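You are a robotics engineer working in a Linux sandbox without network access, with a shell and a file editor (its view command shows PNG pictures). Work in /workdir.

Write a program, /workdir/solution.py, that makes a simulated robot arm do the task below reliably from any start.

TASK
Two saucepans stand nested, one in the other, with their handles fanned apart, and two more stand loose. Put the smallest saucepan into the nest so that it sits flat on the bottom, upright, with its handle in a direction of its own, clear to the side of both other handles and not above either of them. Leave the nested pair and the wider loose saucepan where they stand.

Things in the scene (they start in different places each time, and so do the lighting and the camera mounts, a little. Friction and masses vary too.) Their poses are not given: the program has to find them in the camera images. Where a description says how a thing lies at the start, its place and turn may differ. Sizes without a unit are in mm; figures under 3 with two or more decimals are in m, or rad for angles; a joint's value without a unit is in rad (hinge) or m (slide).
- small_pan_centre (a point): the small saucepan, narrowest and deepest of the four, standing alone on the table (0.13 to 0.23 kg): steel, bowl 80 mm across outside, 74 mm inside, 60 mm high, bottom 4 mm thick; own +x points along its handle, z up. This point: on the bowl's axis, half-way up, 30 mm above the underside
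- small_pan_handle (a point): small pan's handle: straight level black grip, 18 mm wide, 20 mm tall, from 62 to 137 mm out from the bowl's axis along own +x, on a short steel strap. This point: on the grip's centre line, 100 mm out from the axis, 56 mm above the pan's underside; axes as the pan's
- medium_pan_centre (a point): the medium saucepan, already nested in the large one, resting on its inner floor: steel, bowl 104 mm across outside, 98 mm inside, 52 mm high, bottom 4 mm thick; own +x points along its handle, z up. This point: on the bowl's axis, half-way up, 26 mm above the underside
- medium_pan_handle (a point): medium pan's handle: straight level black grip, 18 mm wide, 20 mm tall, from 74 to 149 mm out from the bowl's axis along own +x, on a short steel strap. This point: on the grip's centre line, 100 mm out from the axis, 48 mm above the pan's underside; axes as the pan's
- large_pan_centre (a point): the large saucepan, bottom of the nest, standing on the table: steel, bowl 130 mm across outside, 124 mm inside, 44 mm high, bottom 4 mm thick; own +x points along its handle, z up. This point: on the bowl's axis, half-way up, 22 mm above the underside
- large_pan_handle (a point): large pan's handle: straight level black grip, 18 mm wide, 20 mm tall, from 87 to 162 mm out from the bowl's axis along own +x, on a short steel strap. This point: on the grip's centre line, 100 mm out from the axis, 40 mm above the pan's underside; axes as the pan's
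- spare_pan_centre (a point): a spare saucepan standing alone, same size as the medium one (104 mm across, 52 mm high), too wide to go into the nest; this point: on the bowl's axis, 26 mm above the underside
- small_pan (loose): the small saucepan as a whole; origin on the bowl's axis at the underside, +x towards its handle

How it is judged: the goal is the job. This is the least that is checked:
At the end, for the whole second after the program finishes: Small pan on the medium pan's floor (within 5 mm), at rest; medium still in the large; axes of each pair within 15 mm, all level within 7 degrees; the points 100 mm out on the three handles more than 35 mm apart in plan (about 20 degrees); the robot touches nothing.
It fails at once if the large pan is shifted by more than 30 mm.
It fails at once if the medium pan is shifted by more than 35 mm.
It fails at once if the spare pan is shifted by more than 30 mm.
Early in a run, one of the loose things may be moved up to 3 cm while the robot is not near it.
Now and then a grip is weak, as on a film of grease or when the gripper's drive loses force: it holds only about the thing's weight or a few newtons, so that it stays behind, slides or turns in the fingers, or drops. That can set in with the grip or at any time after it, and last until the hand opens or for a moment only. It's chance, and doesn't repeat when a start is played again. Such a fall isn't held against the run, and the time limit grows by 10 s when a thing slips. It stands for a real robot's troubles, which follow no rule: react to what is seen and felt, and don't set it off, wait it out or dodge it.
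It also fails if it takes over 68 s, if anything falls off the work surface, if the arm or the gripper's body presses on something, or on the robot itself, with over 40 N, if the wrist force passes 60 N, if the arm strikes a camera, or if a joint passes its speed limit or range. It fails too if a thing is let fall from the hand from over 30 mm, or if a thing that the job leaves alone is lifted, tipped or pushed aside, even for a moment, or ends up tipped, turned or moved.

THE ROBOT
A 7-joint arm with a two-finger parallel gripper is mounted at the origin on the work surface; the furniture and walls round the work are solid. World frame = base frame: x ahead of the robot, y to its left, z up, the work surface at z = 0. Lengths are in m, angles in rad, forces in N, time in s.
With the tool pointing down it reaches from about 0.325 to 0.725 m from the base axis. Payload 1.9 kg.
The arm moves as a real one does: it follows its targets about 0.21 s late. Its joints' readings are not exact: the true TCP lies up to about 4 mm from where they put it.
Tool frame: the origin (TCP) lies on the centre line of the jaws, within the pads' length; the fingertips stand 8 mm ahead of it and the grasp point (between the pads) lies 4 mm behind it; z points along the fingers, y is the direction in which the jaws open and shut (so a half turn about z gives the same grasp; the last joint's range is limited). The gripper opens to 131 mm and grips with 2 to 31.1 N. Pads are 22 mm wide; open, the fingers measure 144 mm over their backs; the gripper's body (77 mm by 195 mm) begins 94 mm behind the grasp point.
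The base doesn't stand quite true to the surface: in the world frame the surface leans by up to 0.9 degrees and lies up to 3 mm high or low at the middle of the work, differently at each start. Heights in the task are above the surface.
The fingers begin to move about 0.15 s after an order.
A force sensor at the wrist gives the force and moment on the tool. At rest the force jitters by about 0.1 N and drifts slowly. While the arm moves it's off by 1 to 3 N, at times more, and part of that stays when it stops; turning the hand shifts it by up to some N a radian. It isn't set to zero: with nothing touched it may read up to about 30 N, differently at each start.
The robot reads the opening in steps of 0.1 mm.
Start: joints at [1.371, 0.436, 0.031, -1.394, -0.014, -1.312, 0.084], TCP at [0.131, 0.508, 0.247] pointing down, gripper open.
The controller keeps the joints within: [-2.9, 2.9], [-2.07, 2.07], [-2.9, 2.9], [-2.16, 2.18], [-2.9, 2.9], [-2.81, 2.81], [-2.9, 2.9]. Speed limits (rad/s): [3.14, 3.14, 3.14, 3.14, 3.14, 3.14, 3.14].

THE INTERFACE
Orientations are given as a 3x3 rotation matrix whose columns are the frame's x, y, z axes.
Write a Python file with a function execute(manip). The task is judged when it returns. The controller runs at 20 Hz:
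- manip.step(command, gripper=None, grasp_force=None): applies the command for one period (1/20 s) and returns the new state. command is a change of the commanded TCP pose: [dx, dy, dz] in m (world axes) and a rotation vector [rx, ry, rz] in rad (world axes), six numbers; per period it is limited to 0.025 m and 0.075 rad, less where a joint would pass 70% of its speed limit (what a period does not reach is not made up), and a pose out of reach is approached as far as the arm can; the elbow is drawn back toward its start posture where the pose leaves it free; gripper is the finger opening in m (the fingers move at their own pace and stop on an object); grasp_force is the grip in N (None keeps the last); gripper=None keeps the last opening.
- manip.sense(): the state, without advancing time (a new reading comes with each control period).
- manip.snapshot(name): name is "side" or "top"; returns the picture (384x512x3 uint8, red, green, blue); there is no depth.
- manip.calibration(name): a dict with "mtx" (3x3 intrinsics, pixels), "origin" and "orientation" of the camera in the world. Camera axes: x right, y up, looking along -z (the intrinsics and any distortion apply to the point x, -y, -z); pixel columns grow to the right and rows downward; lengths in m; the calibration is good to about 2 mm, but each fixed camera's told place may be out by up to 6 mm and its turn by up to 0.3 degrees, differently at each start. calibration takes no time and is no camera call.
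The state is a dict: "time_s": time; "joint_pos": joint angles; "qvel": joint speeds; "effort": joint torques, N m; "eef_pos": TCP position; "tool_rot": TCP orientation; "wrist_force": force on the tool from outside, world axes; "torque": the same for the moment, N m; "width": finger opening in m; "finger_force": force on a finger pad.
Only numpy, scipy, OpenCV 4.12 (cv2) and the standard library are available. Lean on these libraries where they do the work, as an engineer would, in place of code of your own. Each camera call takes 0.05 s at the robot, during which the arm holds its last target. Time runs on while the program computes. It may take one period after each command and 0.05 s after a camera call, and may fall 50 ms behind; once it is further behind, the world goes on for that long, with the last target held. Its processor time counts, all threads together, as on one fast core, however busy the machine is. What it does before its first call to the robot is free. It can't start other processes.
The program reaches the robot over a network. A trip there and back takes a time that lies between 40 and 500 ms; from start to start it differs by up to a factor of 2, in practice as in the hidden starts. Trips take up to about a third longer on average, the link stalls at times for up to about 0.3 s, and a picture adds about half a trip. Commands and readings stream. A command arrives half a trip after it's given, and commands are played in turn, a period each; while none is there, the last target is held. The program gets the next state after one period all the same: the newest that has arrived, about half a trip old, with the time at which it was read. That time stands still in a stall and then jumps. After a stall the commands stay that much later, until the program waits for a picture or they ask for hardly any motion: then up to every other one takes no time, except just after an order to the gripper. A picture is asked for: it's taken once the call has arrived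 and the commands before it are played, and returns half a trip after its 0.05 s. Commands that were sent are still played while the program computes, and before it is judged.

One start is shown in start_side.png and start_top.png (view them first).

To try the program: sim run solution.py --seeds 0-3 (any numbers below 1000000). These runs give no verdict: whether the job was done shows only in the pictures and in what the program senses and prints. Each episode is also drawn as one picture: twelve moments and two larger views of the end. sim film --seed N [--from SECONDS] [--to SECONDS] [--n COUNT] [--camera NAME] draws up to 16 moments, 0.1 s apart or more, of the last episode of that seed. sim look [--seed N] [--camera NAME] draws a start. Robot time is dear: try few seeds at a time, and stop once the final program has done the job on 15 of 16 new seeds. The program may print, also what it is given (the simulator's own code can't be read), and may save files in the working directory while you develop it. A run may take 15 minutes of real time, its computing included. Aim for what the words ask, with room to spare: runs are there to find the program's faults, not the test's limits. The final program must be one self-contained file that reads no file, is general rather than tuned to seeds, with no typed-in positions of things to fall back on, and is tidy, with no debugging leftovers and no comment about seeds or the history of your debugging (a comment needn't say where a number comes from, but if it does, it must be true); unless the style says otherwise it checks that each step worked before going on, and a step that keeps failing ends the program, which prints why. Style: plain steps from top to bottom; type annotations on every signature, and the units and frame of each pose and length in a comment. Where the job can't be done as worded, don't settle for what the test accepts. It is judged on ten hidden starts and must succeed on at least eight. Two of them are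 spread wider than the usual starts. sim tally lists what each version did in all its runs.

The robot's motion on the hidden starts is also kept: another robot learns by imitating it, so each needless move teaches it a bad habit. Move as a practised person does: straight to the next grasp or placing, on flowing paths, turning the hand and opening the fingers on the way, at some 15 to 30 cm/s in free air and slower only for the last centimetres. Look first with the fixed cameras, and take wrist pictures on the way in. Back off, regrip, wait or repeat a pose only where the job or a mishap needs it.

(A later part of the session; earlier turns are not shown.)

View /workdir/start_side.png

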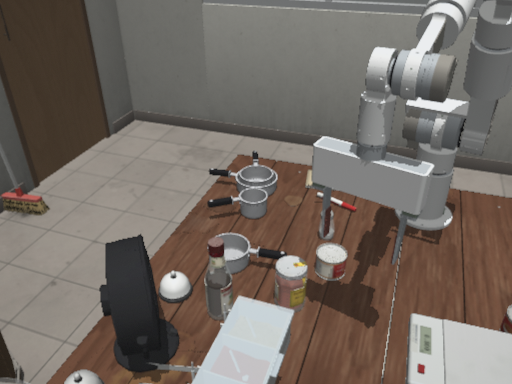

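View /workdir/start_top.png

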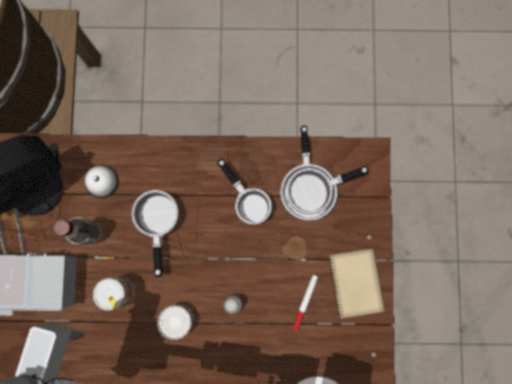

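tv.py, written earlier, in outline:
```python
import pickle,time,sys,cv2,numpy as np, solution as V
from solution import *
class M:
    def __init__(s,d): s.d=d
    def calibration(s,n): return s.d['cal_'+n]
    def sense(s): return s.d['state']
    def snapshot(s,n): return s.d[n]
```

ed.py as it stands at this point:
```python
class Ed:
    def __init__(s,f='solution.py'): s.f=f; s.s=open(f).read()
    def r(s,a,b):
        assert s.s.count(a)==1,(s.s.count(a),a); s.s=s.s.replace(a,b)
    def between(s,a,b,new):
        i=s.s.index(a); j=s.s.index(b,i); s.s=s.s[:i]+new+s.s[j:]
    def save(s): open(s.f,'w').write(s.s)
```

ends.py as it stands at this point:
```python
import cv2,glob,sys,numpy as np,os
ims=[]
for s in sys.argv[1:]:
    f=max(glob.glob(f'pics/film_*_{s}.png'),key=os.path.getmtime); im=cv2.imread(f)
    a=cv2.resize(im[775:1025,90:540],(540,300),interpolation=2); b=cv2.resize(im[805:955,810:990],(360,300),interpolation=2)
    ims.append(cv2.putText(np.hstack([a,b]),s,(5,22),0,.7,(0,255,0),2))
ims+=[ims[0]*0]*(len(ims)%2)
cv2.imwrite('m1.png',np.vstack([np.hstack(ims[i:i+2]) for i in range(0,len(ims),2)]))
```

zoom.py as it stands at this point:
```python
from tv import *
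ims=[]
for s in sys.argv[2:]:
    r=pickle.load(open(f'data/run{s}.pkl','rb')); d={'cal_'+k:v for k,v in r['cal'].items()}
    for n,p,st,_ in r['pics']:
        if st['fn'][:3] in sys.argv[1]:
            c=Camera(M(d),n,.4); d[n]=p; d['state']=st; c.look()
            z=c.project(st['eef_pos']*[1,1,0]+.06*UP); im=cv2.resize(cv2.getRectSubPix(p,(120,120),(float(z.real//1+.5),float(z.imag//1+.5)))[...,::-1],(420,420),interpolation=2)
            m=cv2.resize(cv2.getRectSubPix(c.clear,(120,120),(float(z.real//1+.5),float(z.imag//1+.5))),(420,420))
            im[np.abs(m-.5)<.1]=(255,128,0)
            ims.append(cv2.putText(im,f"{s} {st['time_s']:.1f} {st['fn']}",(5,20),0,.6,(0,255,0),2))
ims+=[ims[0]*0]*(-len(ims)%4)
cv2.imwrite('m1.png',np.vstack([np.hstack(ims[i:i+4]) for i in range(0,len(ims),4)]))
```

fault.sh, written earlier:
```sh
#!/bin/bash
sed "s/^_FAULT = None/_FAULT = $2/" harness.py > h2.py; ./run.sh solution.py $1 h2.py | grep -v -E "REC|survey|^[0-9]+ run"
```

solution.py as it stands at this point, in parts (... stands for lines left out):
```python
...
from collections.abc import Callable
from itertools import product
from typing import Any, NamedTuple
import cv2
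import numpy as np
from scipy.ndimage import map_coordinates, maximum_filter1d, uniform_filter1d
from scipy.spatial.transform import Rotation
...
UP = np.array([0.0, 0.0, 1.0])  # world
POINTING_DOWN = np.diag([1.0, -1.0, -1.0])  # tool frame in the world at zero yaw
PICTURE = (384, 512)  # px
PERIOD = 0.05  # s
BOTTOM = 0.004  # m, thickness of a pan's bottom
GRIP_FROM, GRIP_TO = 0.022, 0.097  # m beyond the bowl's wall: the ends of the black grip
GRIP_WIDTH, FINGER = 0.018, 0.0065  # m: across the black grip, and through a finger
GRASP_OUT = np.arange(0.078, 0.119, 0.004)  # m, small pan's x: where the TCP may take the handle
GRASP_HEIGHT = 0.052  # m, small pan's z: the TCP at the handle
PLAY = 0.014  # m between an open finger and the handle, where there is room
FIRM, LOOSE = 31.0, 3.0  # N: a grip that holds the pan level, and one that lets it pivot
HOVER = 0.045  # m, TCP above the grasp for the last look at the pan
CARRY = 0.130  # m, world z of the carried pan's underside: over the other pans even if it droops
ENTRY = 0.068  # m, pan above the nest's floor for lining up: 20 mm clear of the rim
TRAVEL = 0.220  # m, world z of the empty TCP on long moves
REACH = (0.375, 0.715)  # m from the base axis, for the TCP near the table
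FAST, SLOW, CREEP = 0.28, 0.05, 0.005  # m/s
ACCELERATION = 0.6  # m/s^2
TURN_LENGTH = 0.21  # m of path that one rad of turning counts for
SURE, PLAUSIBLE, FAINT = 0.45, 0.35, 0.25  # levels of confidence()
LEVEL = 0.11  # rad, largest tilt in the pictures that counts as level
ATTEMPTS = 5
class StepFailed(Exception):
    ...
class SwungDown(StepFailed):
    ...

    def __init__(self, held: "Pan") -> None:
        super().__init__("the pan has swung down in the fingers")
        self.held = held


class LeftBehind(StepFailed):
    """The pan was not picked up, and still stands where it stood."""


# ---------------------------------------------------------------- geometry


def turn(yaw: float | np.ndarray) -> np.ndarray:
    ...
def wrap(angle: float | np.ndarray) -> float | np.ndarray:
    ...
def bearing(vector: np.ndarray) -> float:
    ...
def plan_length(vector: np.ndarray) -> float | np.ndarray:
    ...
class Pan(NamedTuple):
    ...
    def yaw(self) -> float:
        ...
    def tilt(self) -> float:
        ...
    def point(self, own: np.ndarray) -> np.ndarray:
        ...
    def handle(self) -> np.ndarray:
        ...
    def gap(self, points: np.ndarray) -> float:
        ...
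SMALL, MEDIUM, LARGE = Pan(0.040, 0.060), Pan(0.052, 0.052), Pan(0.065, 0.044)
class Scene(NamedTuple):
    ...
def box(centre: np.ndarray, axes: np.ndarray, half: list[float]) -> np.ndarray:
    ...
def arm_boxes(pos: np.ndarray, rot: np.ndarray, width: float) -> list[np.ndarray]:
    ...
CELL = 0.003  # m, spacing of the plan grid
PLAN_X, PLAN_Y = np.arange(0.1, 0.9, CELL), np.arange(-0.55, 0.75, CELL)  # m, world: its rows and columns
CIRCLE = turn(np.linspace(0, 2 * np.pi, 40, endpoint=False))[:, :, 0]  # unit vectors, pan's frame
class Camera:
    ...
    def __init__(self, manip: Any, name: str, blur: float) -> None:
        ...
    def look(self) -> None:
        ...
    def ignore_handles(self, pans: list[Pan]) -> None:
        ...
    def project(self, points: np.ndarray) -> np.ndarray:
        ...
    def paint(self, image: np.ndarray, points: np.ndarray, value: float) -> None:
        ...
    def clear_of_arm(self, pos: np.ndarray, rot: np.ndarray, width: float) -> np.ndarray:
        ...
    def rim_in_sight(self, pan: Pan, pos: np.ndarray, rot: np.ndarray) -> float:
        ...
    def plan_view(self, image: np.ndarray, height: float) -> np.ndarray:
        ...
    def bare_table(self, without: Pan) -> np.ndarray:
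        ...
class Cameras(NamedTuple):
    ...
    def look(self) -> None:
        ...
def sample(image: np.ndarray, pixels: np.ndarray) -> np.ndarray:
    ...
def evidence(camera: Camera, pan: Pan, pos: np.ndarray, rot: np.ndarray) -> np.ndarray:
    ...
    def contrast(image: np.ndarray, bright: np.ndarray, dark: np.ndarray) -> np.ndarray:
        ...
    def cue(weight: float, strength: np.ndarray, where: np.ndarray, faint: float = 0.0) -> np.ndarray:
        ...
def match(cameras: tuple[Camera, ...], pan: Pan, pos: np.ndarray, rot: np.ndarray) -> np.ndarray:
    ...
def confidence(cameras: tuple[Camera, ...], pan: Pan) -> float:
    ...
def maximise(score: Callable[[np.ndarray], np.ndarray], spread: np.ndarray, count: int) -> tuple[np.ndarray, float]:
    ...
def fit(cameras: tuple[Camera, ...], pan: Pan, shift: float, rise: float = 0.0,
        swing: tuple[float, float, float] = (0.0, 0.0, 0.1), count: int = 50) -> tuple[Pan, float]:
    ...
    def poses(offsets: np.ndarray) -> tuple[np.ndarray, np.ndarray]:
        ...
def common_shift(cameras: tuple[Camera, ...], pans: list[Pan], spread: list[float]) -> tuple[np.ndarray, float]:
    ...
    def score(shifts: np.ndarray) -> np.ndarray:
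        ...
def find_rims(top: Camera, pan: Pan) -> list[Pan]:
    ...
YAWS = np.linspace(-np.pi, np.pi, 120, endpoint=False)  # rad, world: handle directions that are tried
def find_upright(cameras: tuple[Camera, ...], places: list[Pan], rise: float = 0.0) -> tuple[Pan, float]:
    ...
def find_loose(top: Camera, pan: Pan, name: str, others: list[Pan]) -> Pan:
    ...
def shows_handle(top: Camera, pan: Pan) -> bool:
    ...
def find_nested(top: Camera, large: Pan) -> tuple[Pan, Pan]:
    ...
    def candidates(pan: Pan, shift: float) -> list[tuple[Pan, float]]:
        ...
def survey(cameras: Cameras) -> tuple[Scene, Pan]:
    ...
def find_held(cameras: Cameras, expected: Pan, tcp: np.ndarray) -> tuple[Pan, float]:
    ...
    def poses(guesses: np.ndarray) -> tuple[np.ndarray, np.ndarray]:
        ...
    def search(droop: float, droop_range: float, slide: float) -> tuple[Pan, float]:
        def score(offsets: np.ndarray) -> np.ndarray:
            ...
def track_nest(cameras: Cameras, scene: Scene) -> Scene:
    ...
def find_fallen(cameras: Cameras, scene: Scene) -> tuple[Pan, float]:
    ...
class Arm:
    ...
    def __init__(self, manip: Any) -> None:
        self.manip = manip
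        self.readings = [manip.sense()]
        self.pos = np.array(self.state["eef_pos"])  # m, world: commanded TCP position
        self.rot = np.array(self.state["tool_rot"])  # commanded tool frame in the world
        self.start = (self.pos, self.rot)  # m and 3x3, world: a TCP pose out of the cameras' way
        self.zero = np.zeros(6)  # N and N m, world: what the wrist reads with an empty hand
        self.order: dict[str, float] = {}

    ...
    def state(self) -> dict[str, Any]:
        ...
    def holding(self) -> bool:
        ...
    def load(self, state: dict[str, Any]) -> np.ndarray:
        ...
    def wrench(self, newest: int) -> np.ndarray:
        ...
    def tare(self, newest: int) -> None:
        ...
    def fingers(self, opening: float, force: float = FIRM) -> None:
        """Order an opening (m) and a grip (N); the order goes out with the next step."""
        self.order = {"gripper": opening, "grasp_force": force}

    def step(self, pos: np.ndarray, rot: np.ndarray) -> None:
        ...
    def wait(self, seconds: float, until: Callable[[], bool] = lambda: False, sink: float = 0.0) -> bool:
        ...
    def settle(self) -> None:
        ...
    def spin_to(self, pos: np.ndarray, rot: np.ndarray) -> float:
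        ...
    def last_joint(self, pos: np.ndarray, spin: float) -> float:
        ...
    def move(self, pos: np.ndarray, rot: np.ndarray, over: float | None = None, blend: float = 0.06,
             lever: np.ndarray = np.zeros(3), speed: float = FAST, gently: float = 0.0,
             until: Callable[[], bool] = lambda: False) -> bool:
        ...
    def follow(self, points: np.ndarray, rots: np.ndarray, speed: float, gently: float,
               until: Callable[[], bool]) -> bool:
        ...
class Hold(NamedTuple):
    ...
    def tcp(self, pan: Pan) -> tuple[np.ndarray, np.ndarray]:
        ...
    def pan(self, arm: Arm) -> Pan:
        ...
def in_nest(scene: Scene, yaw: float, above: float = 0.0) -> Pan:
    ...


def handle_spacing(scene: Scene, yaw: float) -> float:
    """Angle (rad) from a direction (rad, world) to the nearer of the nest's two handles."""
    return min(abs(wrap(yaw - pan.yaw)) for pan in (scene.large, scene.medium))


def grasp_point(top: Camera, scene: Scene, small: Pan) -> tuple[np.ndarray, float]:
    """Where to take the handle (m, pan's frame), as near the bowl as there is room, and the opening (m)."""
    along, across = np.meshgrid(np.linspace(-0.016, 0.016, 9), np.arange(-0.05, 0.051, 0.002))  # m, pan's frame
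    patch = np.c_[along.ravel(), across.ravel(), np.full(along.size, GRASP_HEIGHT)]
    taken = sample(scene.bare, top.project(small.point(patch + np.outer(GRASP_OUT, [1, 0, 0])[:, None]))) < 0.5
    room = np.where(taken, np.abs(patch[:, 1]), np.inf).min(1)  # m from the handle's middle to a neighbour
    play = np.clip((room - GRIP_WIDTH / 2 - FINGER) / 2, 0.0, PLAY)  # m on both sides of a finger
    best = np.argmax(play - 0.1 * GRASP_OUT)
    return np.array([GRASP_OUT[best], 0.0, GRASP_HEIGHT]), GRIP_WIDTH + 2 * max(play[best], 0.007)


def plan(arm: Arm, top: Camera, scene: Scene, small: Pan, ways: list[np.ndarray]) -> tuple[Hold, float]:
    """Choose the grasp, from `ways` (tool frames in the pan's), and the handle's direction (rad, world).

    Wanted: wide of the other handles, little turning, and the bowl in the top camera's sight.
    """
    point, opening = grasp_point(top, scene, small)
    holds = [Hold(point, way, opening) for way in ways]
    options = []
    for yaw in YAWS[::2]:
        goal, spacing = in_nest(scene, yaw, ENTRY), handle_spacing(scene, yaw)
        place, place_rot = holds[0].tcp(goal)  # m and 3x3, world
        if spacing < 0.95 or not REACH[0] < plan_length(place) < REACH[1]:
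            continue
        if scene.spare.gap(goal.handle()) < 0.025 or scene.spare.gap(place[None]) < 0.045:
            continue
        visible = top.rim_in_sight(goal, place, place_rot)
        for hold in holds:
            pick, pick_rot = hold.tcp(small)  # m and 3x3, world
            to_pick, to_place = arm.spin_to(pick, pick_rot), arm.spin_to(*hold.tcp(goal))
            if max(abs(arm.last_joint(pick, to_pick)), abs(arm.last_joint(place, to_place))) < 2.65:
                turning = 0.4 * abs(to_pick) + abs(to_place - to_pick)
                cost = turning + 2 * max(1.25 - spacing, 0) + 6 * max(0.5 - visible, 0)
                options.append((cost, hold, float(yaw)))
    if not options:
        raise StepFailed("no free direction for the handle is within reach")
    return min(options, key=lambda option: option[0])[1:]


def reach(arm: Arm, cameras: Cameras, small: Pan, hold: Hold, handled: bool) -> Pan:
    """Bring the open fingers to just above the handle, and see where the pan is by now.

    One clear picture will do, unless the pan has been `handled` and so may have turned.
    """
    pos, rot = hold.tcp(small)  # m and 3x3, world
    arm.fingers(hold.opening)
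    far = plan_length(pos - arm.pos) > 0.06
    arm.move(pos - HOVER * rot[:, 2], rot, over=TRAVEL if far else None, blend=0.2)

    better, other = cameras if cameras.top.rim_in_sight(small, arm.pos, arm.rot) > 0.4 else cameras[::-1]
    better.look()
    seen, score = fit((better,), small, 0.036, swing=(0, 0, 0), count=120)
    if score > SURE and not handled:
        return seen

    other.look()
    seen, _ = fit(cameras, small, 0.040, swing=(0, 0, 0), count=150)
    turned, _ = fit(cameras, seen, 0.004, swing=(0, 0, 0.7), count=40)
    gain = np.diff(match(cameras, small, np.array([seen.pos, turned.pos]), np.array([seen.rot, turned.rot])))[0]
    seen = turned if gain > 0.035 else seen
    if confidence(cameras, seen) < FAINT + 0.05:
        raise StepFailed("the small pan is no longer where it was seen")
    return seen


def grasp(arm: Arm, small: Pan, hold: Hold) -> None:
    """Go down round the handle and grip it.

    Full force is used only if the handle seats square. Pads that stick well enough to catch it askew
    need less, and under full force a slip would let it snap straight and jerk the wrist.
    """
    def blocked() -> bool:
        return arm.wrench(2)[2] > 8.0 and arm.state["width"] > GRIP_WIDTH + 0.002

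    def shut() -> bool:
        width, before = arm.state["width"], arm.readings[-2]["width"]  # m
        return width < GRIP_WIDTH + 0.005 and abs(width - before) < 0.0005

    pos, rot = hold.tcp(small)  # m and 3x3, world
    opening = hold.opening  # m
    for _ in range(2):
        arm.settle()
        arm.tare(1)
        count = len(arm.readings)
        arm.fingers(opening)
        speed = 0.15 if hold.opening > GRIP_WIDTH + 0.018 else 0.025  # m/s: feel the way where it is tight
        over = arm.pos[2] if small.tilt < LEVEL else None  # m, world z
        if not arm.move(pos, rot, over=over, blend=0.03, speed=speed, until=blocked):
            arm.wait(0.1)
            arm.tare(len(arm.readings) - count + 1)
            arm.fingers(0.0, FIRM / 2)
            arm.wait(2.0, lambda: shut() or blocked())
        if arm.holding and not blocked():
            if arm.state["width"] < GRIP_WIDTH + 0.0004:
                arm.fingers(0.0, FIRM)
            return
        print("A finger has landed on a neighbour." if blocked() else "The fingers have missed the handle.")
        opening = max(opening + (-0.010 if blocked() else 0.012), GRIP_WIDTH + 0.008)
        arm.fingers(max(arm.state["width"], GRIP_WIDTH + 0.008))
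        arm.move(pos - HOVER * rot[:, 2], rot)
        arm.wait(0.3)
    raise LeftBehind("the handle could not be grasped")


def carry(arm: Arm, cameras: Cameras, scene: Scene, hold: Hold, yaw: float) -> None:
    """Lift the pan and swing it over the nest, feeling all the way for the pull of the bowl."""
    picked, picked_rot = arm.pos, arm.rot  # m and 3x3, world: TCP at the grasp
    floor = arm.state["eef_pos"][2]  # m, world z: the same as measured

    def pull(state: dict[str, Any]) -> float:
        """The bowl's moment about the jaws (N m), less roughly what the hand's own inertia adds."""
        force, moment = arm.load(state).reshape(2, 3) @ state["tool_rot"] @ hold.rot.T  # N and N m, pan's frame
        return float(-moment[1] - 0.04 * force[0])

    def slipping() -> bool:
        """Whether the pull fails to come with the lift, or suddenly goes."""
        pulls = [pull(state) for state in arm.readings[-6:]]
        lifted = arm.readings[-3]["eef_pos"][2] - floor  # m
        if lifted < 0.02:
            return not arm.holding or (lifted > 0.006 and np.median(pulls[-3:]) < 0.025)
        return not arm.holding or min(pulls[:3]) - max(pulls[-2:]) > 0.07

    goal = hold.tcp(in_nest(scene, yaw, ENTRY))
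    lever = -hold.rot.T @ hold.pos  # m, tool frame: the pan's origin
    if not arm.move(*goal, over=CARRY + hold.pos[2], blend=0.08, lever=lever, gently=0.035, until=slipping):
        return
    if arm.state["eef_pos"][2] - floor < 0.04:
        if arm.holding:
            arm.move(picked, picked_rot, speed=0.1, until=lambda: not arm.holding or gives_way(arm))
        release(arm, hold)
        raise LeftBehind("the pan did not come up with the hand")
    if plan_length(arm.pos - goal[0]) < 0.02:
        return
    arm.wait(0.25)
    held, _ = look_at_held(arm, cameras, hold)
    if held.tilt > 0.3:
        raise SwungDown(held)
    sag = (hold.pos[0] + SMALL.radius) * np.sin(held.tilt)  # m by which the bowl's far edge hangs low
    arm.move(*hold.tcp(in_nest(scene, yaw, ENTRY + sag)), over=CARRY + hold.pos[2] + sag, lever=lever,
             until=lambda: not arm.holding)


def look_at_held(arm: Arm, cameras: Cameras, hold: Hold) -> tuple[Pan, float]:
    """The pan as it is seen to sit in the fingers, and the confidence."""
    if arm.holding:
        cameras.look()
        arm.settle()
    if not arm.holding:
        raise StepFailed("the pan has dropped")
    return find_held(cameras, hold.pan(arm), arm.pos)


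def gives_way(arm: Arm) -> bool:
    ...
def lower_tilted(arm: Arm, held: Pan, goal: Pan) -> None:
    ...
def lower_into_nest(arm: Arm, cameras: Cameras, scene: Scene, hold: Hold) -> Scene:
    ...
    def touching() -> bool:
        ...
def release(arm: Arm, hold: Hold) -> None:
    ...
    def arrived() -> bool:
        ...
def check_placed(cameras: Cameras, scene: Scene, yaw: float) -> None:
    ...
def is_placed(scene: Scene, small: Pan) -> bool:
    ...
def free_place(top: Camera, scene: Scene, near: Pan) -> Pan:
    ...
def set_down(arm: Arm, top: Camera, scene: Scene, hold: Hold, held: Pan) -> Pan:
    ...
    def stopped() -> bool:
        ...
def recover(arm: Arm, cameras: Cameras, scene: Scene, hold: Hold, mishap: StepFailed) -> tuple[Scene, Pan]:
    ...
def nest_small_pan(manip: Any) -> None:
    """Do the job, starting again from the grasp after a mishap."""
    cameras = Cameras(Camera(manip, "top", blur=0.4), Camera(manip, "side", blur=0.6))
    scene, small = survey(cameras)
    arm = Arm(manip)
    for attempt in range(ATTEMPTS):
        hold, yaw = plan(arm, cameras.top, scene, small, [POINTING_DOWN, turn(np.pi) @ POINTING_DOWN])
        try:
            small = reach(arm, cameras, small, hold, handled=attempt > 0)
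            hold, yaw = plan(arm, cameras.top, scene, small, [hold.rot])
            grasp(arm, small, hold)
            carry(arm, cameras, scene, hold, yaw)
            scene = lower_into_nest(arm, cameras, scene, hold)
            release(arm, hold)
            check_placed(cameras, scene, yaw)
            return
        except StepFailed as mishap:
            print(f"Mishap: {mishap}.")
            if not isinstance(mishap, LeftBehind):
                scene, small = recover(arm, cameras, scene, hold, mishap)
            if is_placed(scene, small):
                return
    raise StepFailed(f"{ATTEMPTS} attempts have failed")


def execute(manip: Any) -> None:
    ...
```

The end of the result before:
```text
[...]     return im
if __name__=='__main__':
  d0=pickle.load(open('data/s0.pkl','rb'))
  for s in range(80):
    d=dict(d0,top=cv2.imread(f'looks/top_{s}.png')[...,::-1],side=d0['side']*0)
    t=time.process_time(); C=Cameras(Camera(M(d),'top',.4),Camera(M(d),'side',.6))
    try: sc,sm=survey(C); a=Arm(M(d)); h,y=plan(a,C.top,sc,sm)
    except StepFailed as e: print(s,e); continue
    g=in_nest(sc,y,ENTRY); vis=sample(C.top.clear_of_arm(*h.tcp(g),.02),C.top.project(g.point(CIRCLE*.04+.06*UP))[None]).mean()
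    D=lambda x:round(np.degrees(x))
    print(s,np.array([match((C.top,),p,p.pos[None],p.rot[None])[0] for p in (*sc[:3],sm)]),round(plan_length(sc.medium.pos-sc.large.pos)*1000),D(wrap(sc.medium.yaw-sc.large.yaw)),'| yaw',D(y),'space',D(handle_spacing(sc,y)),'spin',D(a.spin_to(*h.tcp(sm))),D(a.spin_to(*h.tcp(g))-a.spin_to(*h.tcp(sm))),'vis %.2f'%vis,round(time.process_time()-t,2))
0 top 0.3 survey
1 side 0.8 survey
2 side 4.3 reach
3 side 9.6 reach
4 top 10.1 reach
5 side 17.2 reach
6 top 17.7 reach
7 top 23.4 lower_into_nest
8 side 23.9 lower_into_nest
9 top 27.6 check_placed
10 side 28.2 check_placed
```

```bash
cd /workdir && cat > t12.py <<'E'
from tv import *
d=pickle.load(open('data/weak102.pkl','rb'))
class R:
    i={}
    def calibration(s,n): return d['cal'][n]
    def snapshot(s,n): s.st=d['pics'][s.i[n]][2]; return d['pics'][s.i[n]][1]
    def sense(s): return s.st
r=R(); r.i=dict(top=0,side=1)
C=Cameras(Camera(r,'top',.4),Camera(r,'side',.6)); sc,sm=survey(C)
D=lambda p:f"{p.pos*1e3} yaw {np.degrees(p.yaw):.0f} conf {confidence(C,p):.2f} m {match(C,p,p.pos[None],p.rot[None])[0]:.3f}"
rows=[]
for a,b in((4,3),(6,5)):
    r.i=dict(top=a,side=b); C.look()
    seen,_=fit(C,sm,.04,swing=(0,0,0),count=150); t,_=fit(C,seen,.004,swing=(0,0,.7),count=40); j,_=fit(C,sm,.04,swing=(0,0,.7),count=300)
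    print('old',D(sm),'\nseen',D(seen),'\nturned',D(t),'\njoint',D(j))
    row=[]
    for cam,i in((C.top,a),(C.side,b)):
        z=cam.project(sm.point(np.array([.04,0,.05]))); x,y=int(z.real*6),int(z.imag*6)
        row.append(draw(np.uint8(255*(d['pics'][i][1]/255)**.7),cam,[j,seen],6)[y-270:y+270,x-330:x+330])
    rows.append(np.hstack(row))
cv2.imwrite('m2.png',np.vstack(rows))
E
python3 t12.py
```

View /workdir/m2.png

```text
old [492.693 213.673   0.64 ] yaw -85 conf 0.09 m -0.009 
seen [466.75  225.577   0.64 ] yaw -85 conf 0.52 m 0.288 
turned [466.744 225.519   0.64 ] yaw -66 conf 0.58 m 0.321 
joint [466.567 225.386   0.64 ] yaw -65 conf 0.58 m 0.321
old [492.693 213.673   0.64 ] yaw -85 conf -0.01 m -0.061 
seen [457.241 190.957   0.64 ] yaw -85 conf 0.17 m 0.038 
turned [456.705 191.435   0.64 ] yaw -125 conf 0.20 m 0.059 
joint [456.751 191.299   0.64 ] yaw -125 conf 0.20 m 0.059
```

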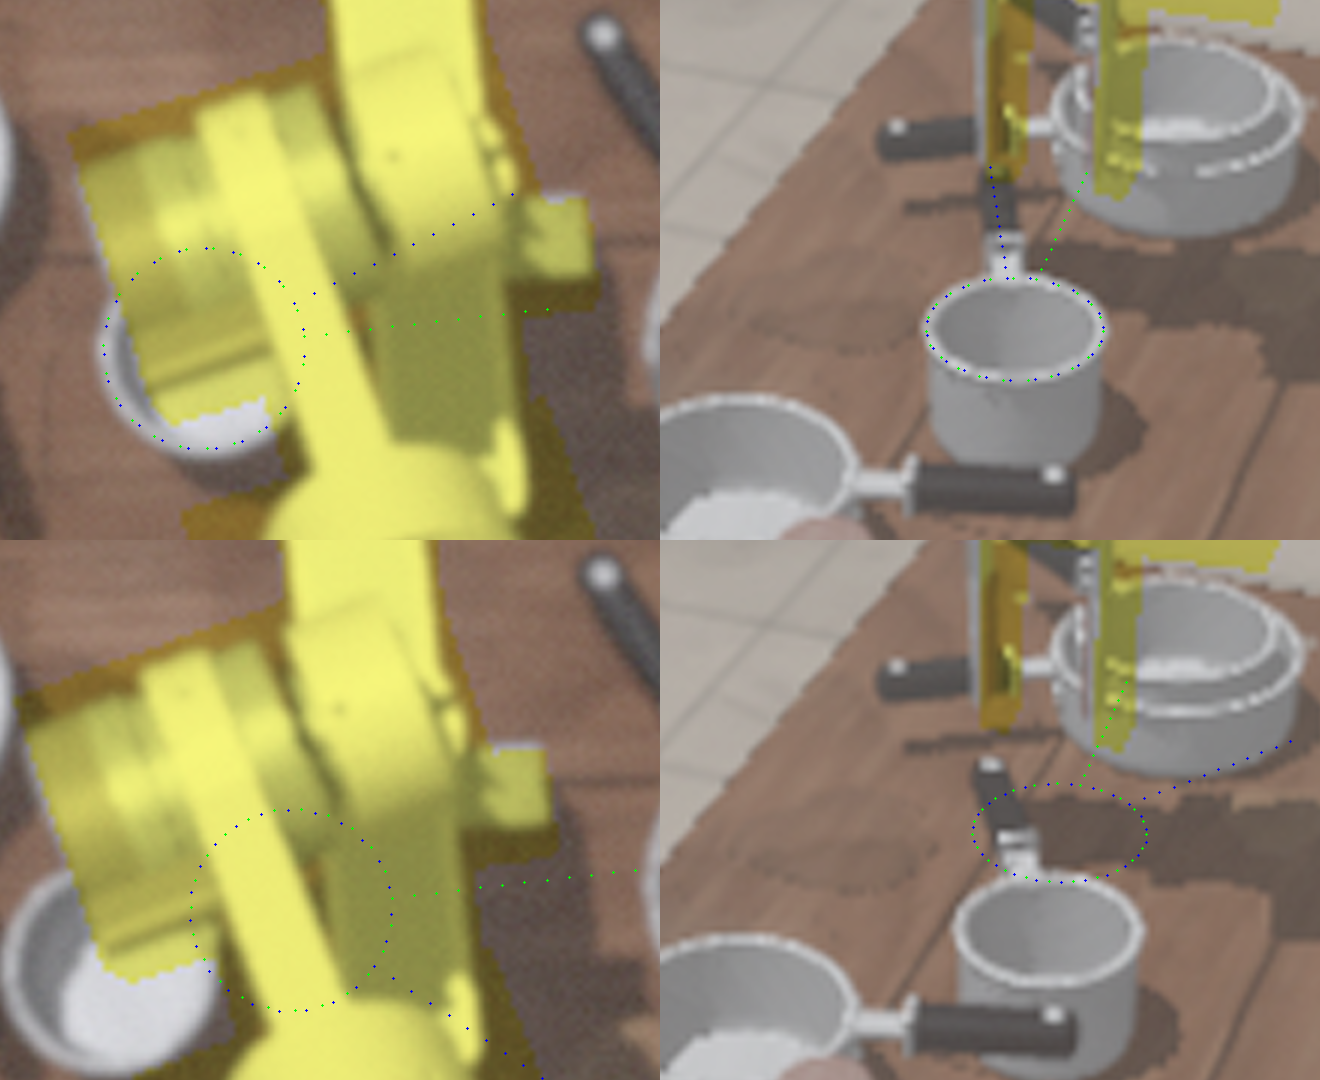

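```bash
cd /workdir && python3 - <<'E'
from ed import Ed
e=Ed()
# grip force bookkeeping
e.r('''        self.order: dict[str, float] = {}
''','''        self.grip = FIRM  # N, as last ordered
        self.order: dict[str, float] = {}
''')
e.r('''        self.order = {"gripper": opening, "grasp_force": force}
''','''        self.grip, self.order = force, {"gripper": opening, "grasp_force": force}
''')
# play
e.r('''def grasp_point(top: Camera, scene: Scene, small: Pan) -> tuple[np.ndarray, float]:
    """Where to take the handle (m, pan's frame), as near the bowl as there is room, and the opening (m)."""
''','''def grasp_point(top: Camera, scene: Scene, small: Pan, wide: bool) -> tuple[np.ndarray, float]:
    """Where to take the handle (m, pan's frame), as near the bowl as there is room, and the opening (m)."""
''')
e.r("0.0, PLAY)  # m on both sides of a finger","0.0, 1.5 * PLAY if wide else PLAY)  # m beside a finger")
e.r('''small: Pan, ways: list[np.ndarray]) -> tuple[Hold, float]:''','''small: Pan, ways: list[np.ndarray], wide: bool) -> tuple[Hold, float]:''')
e.r('''    Wanted: wide of the other handles, little turning, and the bowl in the top camera's sight.
''','''    Wanted: far from the other handles, little turning, and the bowl in the top camera's sight.
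    With `wide`, the fingers open further where there is room.
''')
e.r("grasp_point(top, scene, small)\n","grasp_point(top, scene, small, wide)\n")
# reach
e.r('''    seen = turned if gain > 0.035 else seen
''','''    if handled and gain < 0.025 and abs(wrap(turned.yaw - seen.yaw)) > 0.12:
        raise StepFailed("the arm hides which way the handle points")
    seen = turned if handled or gain > 0.035 else seen
''')
# grasp
e.between('    """Go down round the handle and grip it.','    def blocked','''    """Go down round the handle and grip it with half the force; see tighten()."""\n''')
e.between('''    opening = hold.opening  # m
    for _ in range(2):''','        arm.settle()\n        arm.tare(1)','''    for opening in (hold.opening, max(hold.opening - 0.010, GRIP_WIDTH + 0.008)):  # m
''')
e.between('        if arm.holding and not blocked():','def carry','''        landed = blocked()
        if not landed and GRIP_WIDTH - 0.001 < arm.state["width"] < GRIP_WIDTH + 0.005:
            return
        arm.fingers(max(arm.state["width"], GRIP_WIDTH + 0.008))
        arm.move(pos - HOVER * rot[:, 2], rot)
        if not landed:
            raise LeftBehind("the fingers have missed the handle")
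        print("A finger has landed on a neighbour.")
        arm.wait(0.3)
    raise LeftBehind("there is no room for the fingers")


def tighten(arm: Arm) -> None:
    """Grip with full force once the handle sits square. Askew, it could snap straight and jerk the wrist."""
    if arm.grip < FIRM and arm.state["width"] < GRIP_WIDTH + 0.0004:
        arm.fingers(0.0, FIRM)


''')
e.r('''        """Whether the pull fails to come with the lift, or suddenly goes."""
''','''        """Whether the pull fails to come with the lift, or suddenly goes."""
        tighten(arm)
''')
e.r('''        if arm.holding:
            arm.move(picked, picked_rot, speed=0.1, until=lambda: not arm.holding or gives_way(arm))
        release(arm, hold)
        raise''','''        # The hand is still rising and may yet slide off; shut fingers must not go back down onto the handle.
        arm.wait(1.2, lambda: not arm.holding or arm.state["eef_pos"][2] > arm.pos[2] - 0.002)
        if arm.holding:
            arm.move(picked, picked_rot, speed=0.1, until=lambda: not arm.holding or gives_way(arm))
            release(arm, hold)
        raise''')
e.r('''    arm = Arm(manip)
    for attempt in range(ATTEMPTS):
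        hold, yaw = plan(arm, cameras.top, scene, small, [POINTING_DOWN, turn(np.pi) @ POINTING_DOWN])
        try:
            small = reach(arm, cameras, small, hold, handled=attempt > 0)
            hold, yaw = plan(arm, cameras.top, scene, small, [hold.rot])
''','''    arm = Arm(manip)
    handled = False  # the fingers have touched the pan since it was last in full view
    for attempt in range(ATTEMPTS):
        wide = attempt > 0
        hold, yaw = plan(arm, cameras.top, scene, small, [POINTING_DOWN, turn(np.pi) @ POINTING_DOWN], wide)
        try:
            small = reach(arm, cameras, small, hold, handled)
            hold, yaw = plan(arm, cameras.top, scene, small, [hold.rot], wide)
''')
e.r('''            print(f"Mishap: {mishap}.")
''','''            print(f"Mishap: {mishap}.")
            handled = isinstance(mishap, LeftBehind) or arm.holding
''')
e.r('''    """The pan was not picked up, and still stands where it stood."""''','''    """The pan was not picked up, and still stands about where it stood."""''')
e.save()
E
awk 'length>120' solution.py; sed -n '/^def grasp(/,/^def look_at_held/p' solution.py; cat fault.sh
```

```text
def grasp(arm: Arm, small: Pan, hold: Hold) -> None:
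    """Go down round the handle and grip it with half the force; see tighten()."""
    def blocked() -> bool:
        return arm.wrench(2)[2] > 8.0 and arm.state["width"] > GRIP_WIDTH + 0.002

    def shut() -> bool:
        width, before = arm.state["width"], arm.readings[-2]["width"]  # m
        return width < GRIP_WIDTH + 0.005 and abs(width - before) < 0.0005

    pos, rot = hold.tcp(small)  # m and 3x3, world
    for opening in (hold.opening, max(hold.opening - 0.010, GRIP_WIDTH + 0.008)):  # m
        arm.settle()
        arm.tare(1)
        count = len(arm.readings)
        arm.fingers(opening)
        speed = 0.15 if hold.opening > GRIP_WIDTH + 0.018 else 0.025  # m/s: feel the way where it is tight
        over = arm.pos[2] if small.tilt < LEVEL else None  # m, world z
        if not arm.move(pos, rot, over=over, blend=0.03, speed=speed, until=blocked):
            arm.wait(0.1)
            arm.tare(len(arm.readings) - count + 1)
            arm.fingers(0.0, FIRM / 2)
            arm.wait(2.0, lambda: shut() or blocked())
        landed = blocked()
        if not landed and GRIP_WIDTH - 0.001 < arm.state["width"] < GRIP_WIDTH + 0.005:
            return
        arm.fingers(max(arm.state["width"], GRIP_WIDTH + 0.008))
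        arm.move(pos - HOVER * rot[:, 2], rot)
        if not landed:
            raise LeftBehind("the fingers have missed the handle")
        print("A finger has landed on a neighbour.")
        arm.wait(0.3)
    raise LeftBehind("there is no room for the fingers")


def tighten(arm: Arm) -> None:
    """Grip with full force once the handle sits square. Askew, it could snap straight and jerk the wrist."""
    if arm.grip < FIRM and arm.state["width"] < GRIP_WIDTH + 0.0004:
        arm.fingers(0.0, FIRM)


def carry(arm: Arm, cameras: Cameras, scene: Scene, hold: Hold, yaw: float) -> None:
    """Lift the pan and swing it over the nest, feeling all the way for the pull of the bowl."""
    picked, picked_rot = arm.pos, arm.rot  # m and 3x3, world: TCP at the grasp
    floor = arm.state["eef_pos"][2]  # m, world z: the same as measured

    def pull(state: dict[str, Any]) -> float:
        """The bowl's moment about the jaws (N m), less roughly what the hand's own inertia adds."""
        force, moment = arm.load(state).reshape(2, 3) @ state["tool_rot"] @ hold.rot.T  # N and N m, pan's frame
        return float(-moment[1] - 0.04 * force[0])

    def slipping() -> bool:
        """Whether the pull fails to come with the lift, or suddenly goes."""
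        tighten(arm)
        pulls = [pull(state) for state in arm.readings[-6:]]
        lifted = arm.readings[-3]["eef_pos"][2] - floor  # m
        if lifted < 0.02:
            return not arm.holding or (lifted > 0.006 and np.median(pulls[-3:]) < 0.025)
        return not arm.holding or min(pulls[:3]) - max(pulls[-2:]) > 0.07

    goal = hold.tcp(in_nest(scene, yaw, ENTRY))
    lever = -hold.rot.T @ hold.pos  # m, tool frame: the pan's origin
    if not arm.move(*goal, over=CARRY + hold.pos[2], blend=0.08, lever=lever, gently=0.035, until=slipping):
        return
    if arm.state["eef_pos"][2] - floor < 0.04:
        # The hand is still rising and may yet slide off; shut fingers must not go back down onto the handle.
        arm.wait(1.2, lambda: not arm.holding or arm.state["eef_pos"][2] > arm.pos[2] - 0.002)
        if arm.holding:
            arm.move(picked, picked_rot, speed=0.1, until=lambda: not arm.holding or gives_way(arm))
            release(arm, hold)
        raise LeftBehind("the pan did not come up with the hand")
    if plan_length(arm.pos - goal[0]) < 0.02:
        return
    arm.wait(0.25)
    held, _ = look_at_held(arm, cameras, hold)
    if held.tilt > 0.3:
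        raise SwungDown(held)
    sag = (hold.pos[0] + SMALL.radius) * np.sin(held.tilt)  # m by which the bowl's far edge hangs low
    arm.move(*hold.tcp(in_nest(scene, yaw, ENTRY + sag)), over=CARRY + hold.pos[2] + sag, lever=lever,
             until=lambda: not arm.holding)


def look_at_held(arm: Arm, cameras: Cameras, hold: Hold) -> tuple[Pan, float]:
#!/bin/bash
sed "s/^_FAULT = None/_FAULT = $2/" harness.py > h2.py; ./run.sh solution.py $1 h2.py | grep -v -E "REC|survey|^[0-9]+ run"
```

```bash
cd /workdir && ./fault.sh 102,16 "('carry',0,999,0)" | grep -v -E "plan:|drawn"; sim tally | tail -2
```

```text
seed 102: ran (22.92 s, 0.64 s of it while the program computed)
  peaks (forces smoothed over 0.04 s; joint_speed as a share of its limit): {'wrist_N': 6.03, 'joint_speed': 0.28}
  printed:
      4.3 fit: Pan([469.9 210.8   0.6] yaw -85 tilt 0.0) 0.583
       FAULT ('carry', 0, 999, 0) 6.15
    Mishap: the pan did not come up with the hand.
     11.0 fit: Pan([478.6 212.4   0.6] yaw -85 tilt 0.0) 0.591
     11.4 fit: Pan([478.5 212.7   0.6] yaw -85 tilt 0.0) 0.579
     11.5 fit: Pan([478.6 212.7   0.6] yaw -86 tilt 0.0) 0.579
     17.2 find_held: Pan([473.5 -16.9  71.7] yaw -108 tilt 0.4) 0.478
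     21.4 fit: Pan([463.8 -18.    6. ] yaw -107 tilt 0.0) 0.586
     21.4 fit: Pan([462.4 -16.6   6.1] yaw -107 tilt 1.8) 0.592
    Done: the small pan sits in the nest.
seed 16: ran (23.77 s, 0.44 s of it while the program computed)
  peaks (forces smoothed over 0.04 s; joint_speed as a share of its limit): {'wrist_N': 12.54, 'joint_speed': 0.28}
  printed:
      4.4 fit: Pan([452.5  86.    0.4] yaw 96 tilt 0.0) 0.478
       FAULT ('carry', 0, 999, 0) 6.3
    Mishap: the pan did not come up with the hand.
     11.5 fit: Pan([449.5  86.    0.4] yaw 96 tilt 0.0) 0.532
     12.0 fit: Pan([449.1  86.7   0.4] yaw 96 tilt 0.0) 0.624
     12.1 fit: Pan([449.3  86.9   0.4] yaw 97 tilt 0.0) 0.628
     17.2 find_held: Pan([446.  -51.3  75.9] yaw 102 tilt 0.6) 0.564
     22.2 fit: Pan([444.  -45.8   9.5] yaw 101 tilt 0.0) 0.549
     22.2 fit: Pan([445.6 -47.4   9. ] yaw 101 tilt 2.2) 0.561
    Done: the small pan sits in the nest.
version 26, dev.py: 2 runs, on seeds 16,102; peak wrist force 12 N, highest fall 0 mm, largest shift of a thing to be left alone 0 mm
The program as it stands hasn't run.
```

```bash
cd /workdir && python3 -m pyflakes solution.py 2>&1 | head -5; md5sum solution.py; sim run solution.py --seeds 2000-2007 | grep -v drawn; python3 ends.py $(seq 2000 2007); sim tally | tail -2
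```

View /workdir/m1.png

```text
dc06a77f3c5c7a8717c696b20e3fa3ca  solution.py
seed 2000: ran (18.0 s, 0.42 s of it while the program computed)
  peaks (forces smoothed over 0.04 s; joint_speed as a share of its limit): {'wrist_N': 8.36, 'joint_speed': 0.49}
  printed:
    Done: the small pan sits in the nest.
seed 2001: ran (15.74 s, 0.58 s of it while the program computed)
  peaks (forces smoothed over 0.04 s; joint_speed as a share of its limit): {'wrist_N': 11.24, 'joint_speed': 0.26}
  printed:
    Done: the small pan sits in the nest.
seed 2002: ran (15.95 s, 0.57 s of it while the program computed)
  peaks (forces smoothed over 0.04 s; joint_speed as a share of its limit): {'wrist_N': 7.26, 'joint_speed': 0.42}
  printed:
    Done: the small pan sits in the nest.
seed 2003: ran (14.35 s, 0.41 s of it while the program computed)
  peaks (forces smoothed over 0.04 s; joint_speed as a share of its limit): {'wrist_N': 6.89, 'joint_speed': 0.2}
  printed:
    Done: the small pan sits in the nest.
seed 2004: ran (16.87 s, 0.67 s of it while the program computed)
  peaks (forces smoothed over 0.04 s; joint_speed as a share of its limit): {'wrist_N': 5.87, 'joint_speed': 0.22}
  printed:
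    Done: the small pan sits in the nest.
seed 2005: ran (15.41 s, 0.57 s of it while the program computed)
  peaks (forces smoothed over 0.04 s; joint_speed as a share of its limit): {'wrist_N': 8.16, 'joint_speed': 0.22}
  printed:
    Done: the small pan sits in the nest.
seed 2006: ran (20.99 s, 0.7 s of it while the program computed)
  peaks (forces smoothed over 0.04 s; joint_speed as a share of its limit): {'wrist_N': 6.52, 'joint_speed': 0.28}
  printed:
    Something was felt above the nest's floor; lining the pan up again.
    Done: the small pan sits in the nest.
seed 2007: ran (16.4 s, 0.6 s of it while the program computed)
  peaks (forces smoothed over 0.04 s; joint_speed as a share of its limit): {'wrist_N': 8.44, 'joint_speed': 0.35}
  printed:
    Done: the small pan sits in the nest.
8 run
version 26, dev.py: 2 runs, on seeds 16,102; peak wrist force 12 N, highest fall 0 mm, largest shift of a thing to be left alone 0 mm
version 27, solution.py as it stands: 8 runs, on seeds 2000-2007; peak wrist force 11 N, highest fall 8 mm, largest shift of a thing to be left alone 36 mm
```

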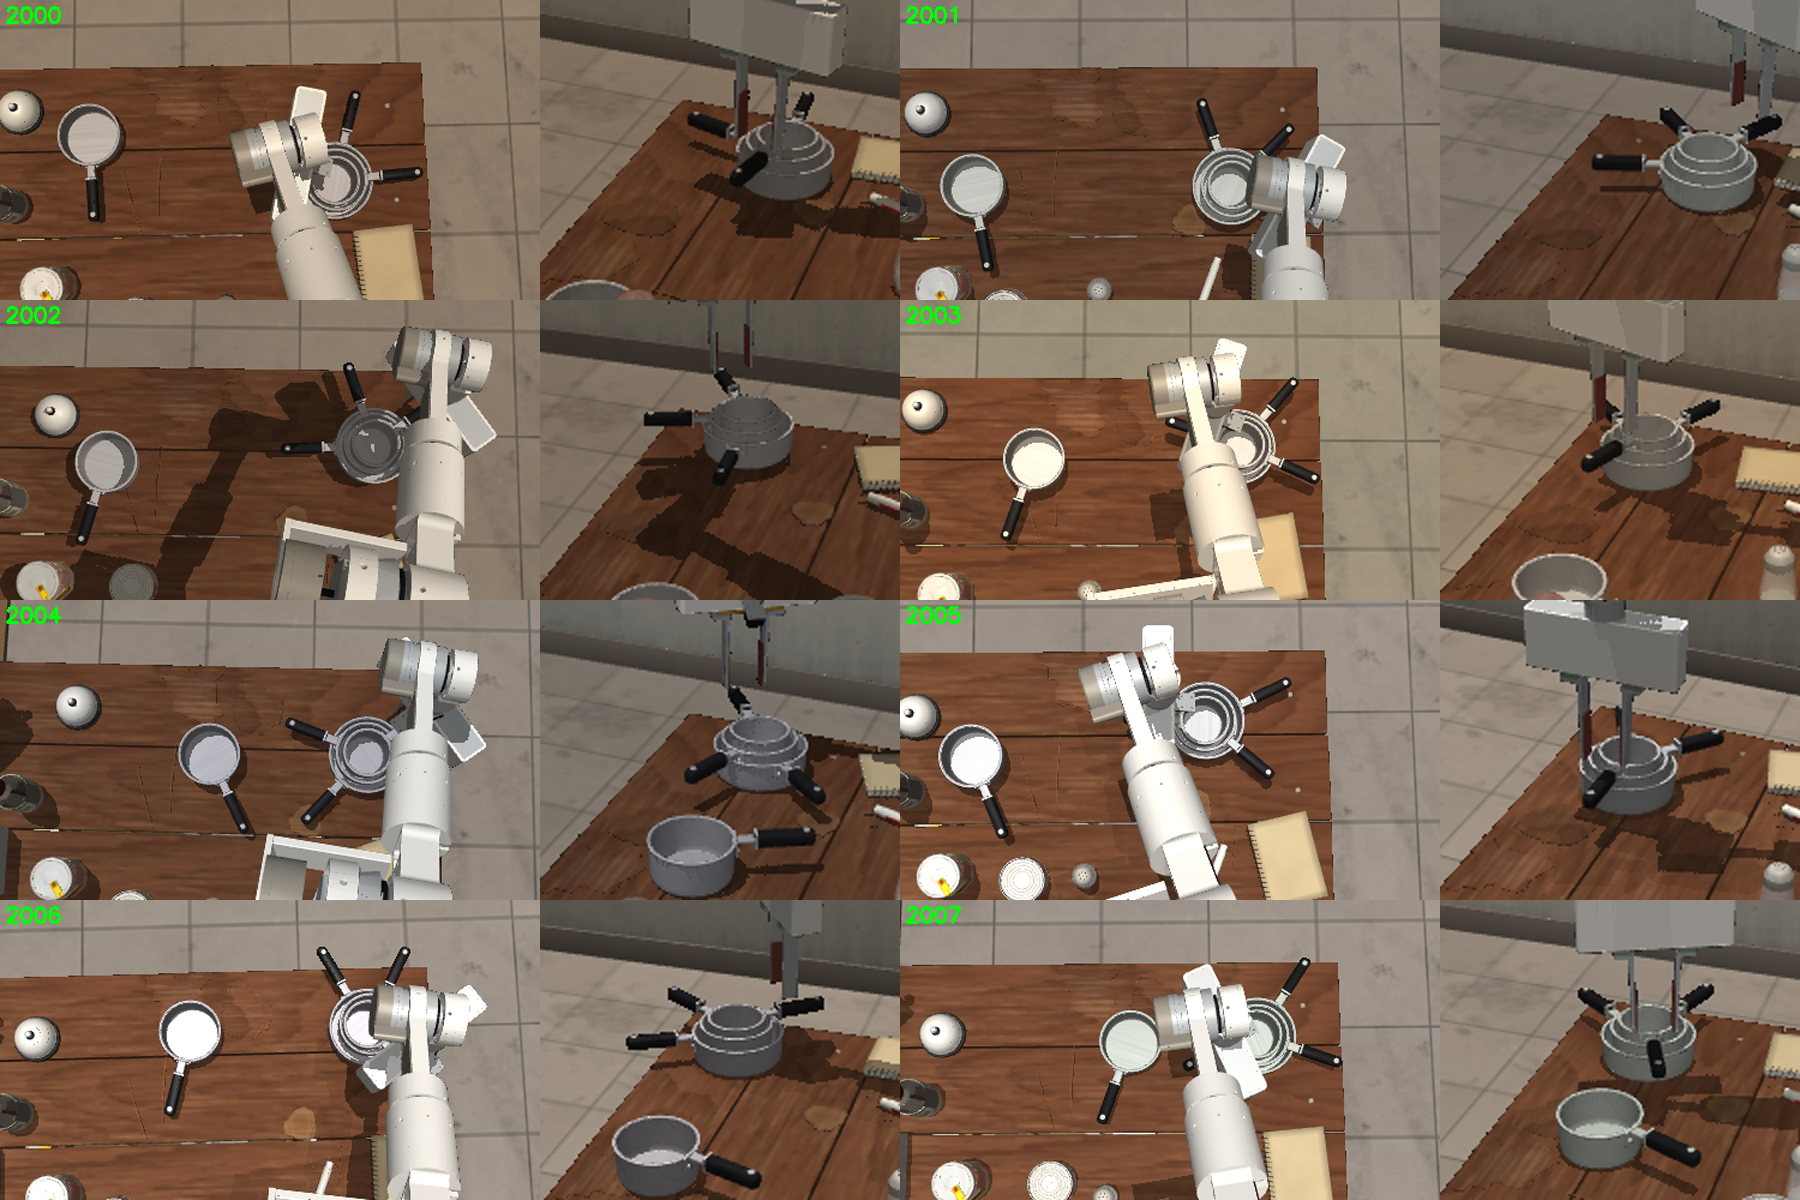

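```bash
cd /workdir && sim film --seed 2006 --from 8.5 --to 16 --n 16 --camera side; sim film --seed 2006 --from 8.5 --to 16 --n 16 --camera top; ls -t pics | head -3; ls pics/*2006*
```

```text
picture: /workdir/pics/part_4_2006.png
picture: /workdir/pics/part_5_2006.png
part_5_2006.png
part_4_2006.png
film_78_2007.png
pics/film_78_2006.png
pics/part_4_2006.png
pics/part_5_2006.png
```

View /workdir/pics/part_5_2006.png

```bash
cd /workdir && cat > zoom.py <<'E'
import cv2,sys,numpy as np
im=cv2.imread(sys.argv[1]); x,y,w,h=map(int,sys.argv[2:6])
T=[cv2.resize(im[r*225+y:r*225+y+h,c*300+x:c*300+x+w],(420,420*h//w),interpolation=2) for r in range(4) for c in range(4)]
cv2.imwrite('m2.png',np.vstack([np.hstack(T[i:i+4]) for i in range(0,16,4)]))
E
python3 zoom.py pics/part_4_2006.png 110 60 90 66
```

View /workdir/m2.png

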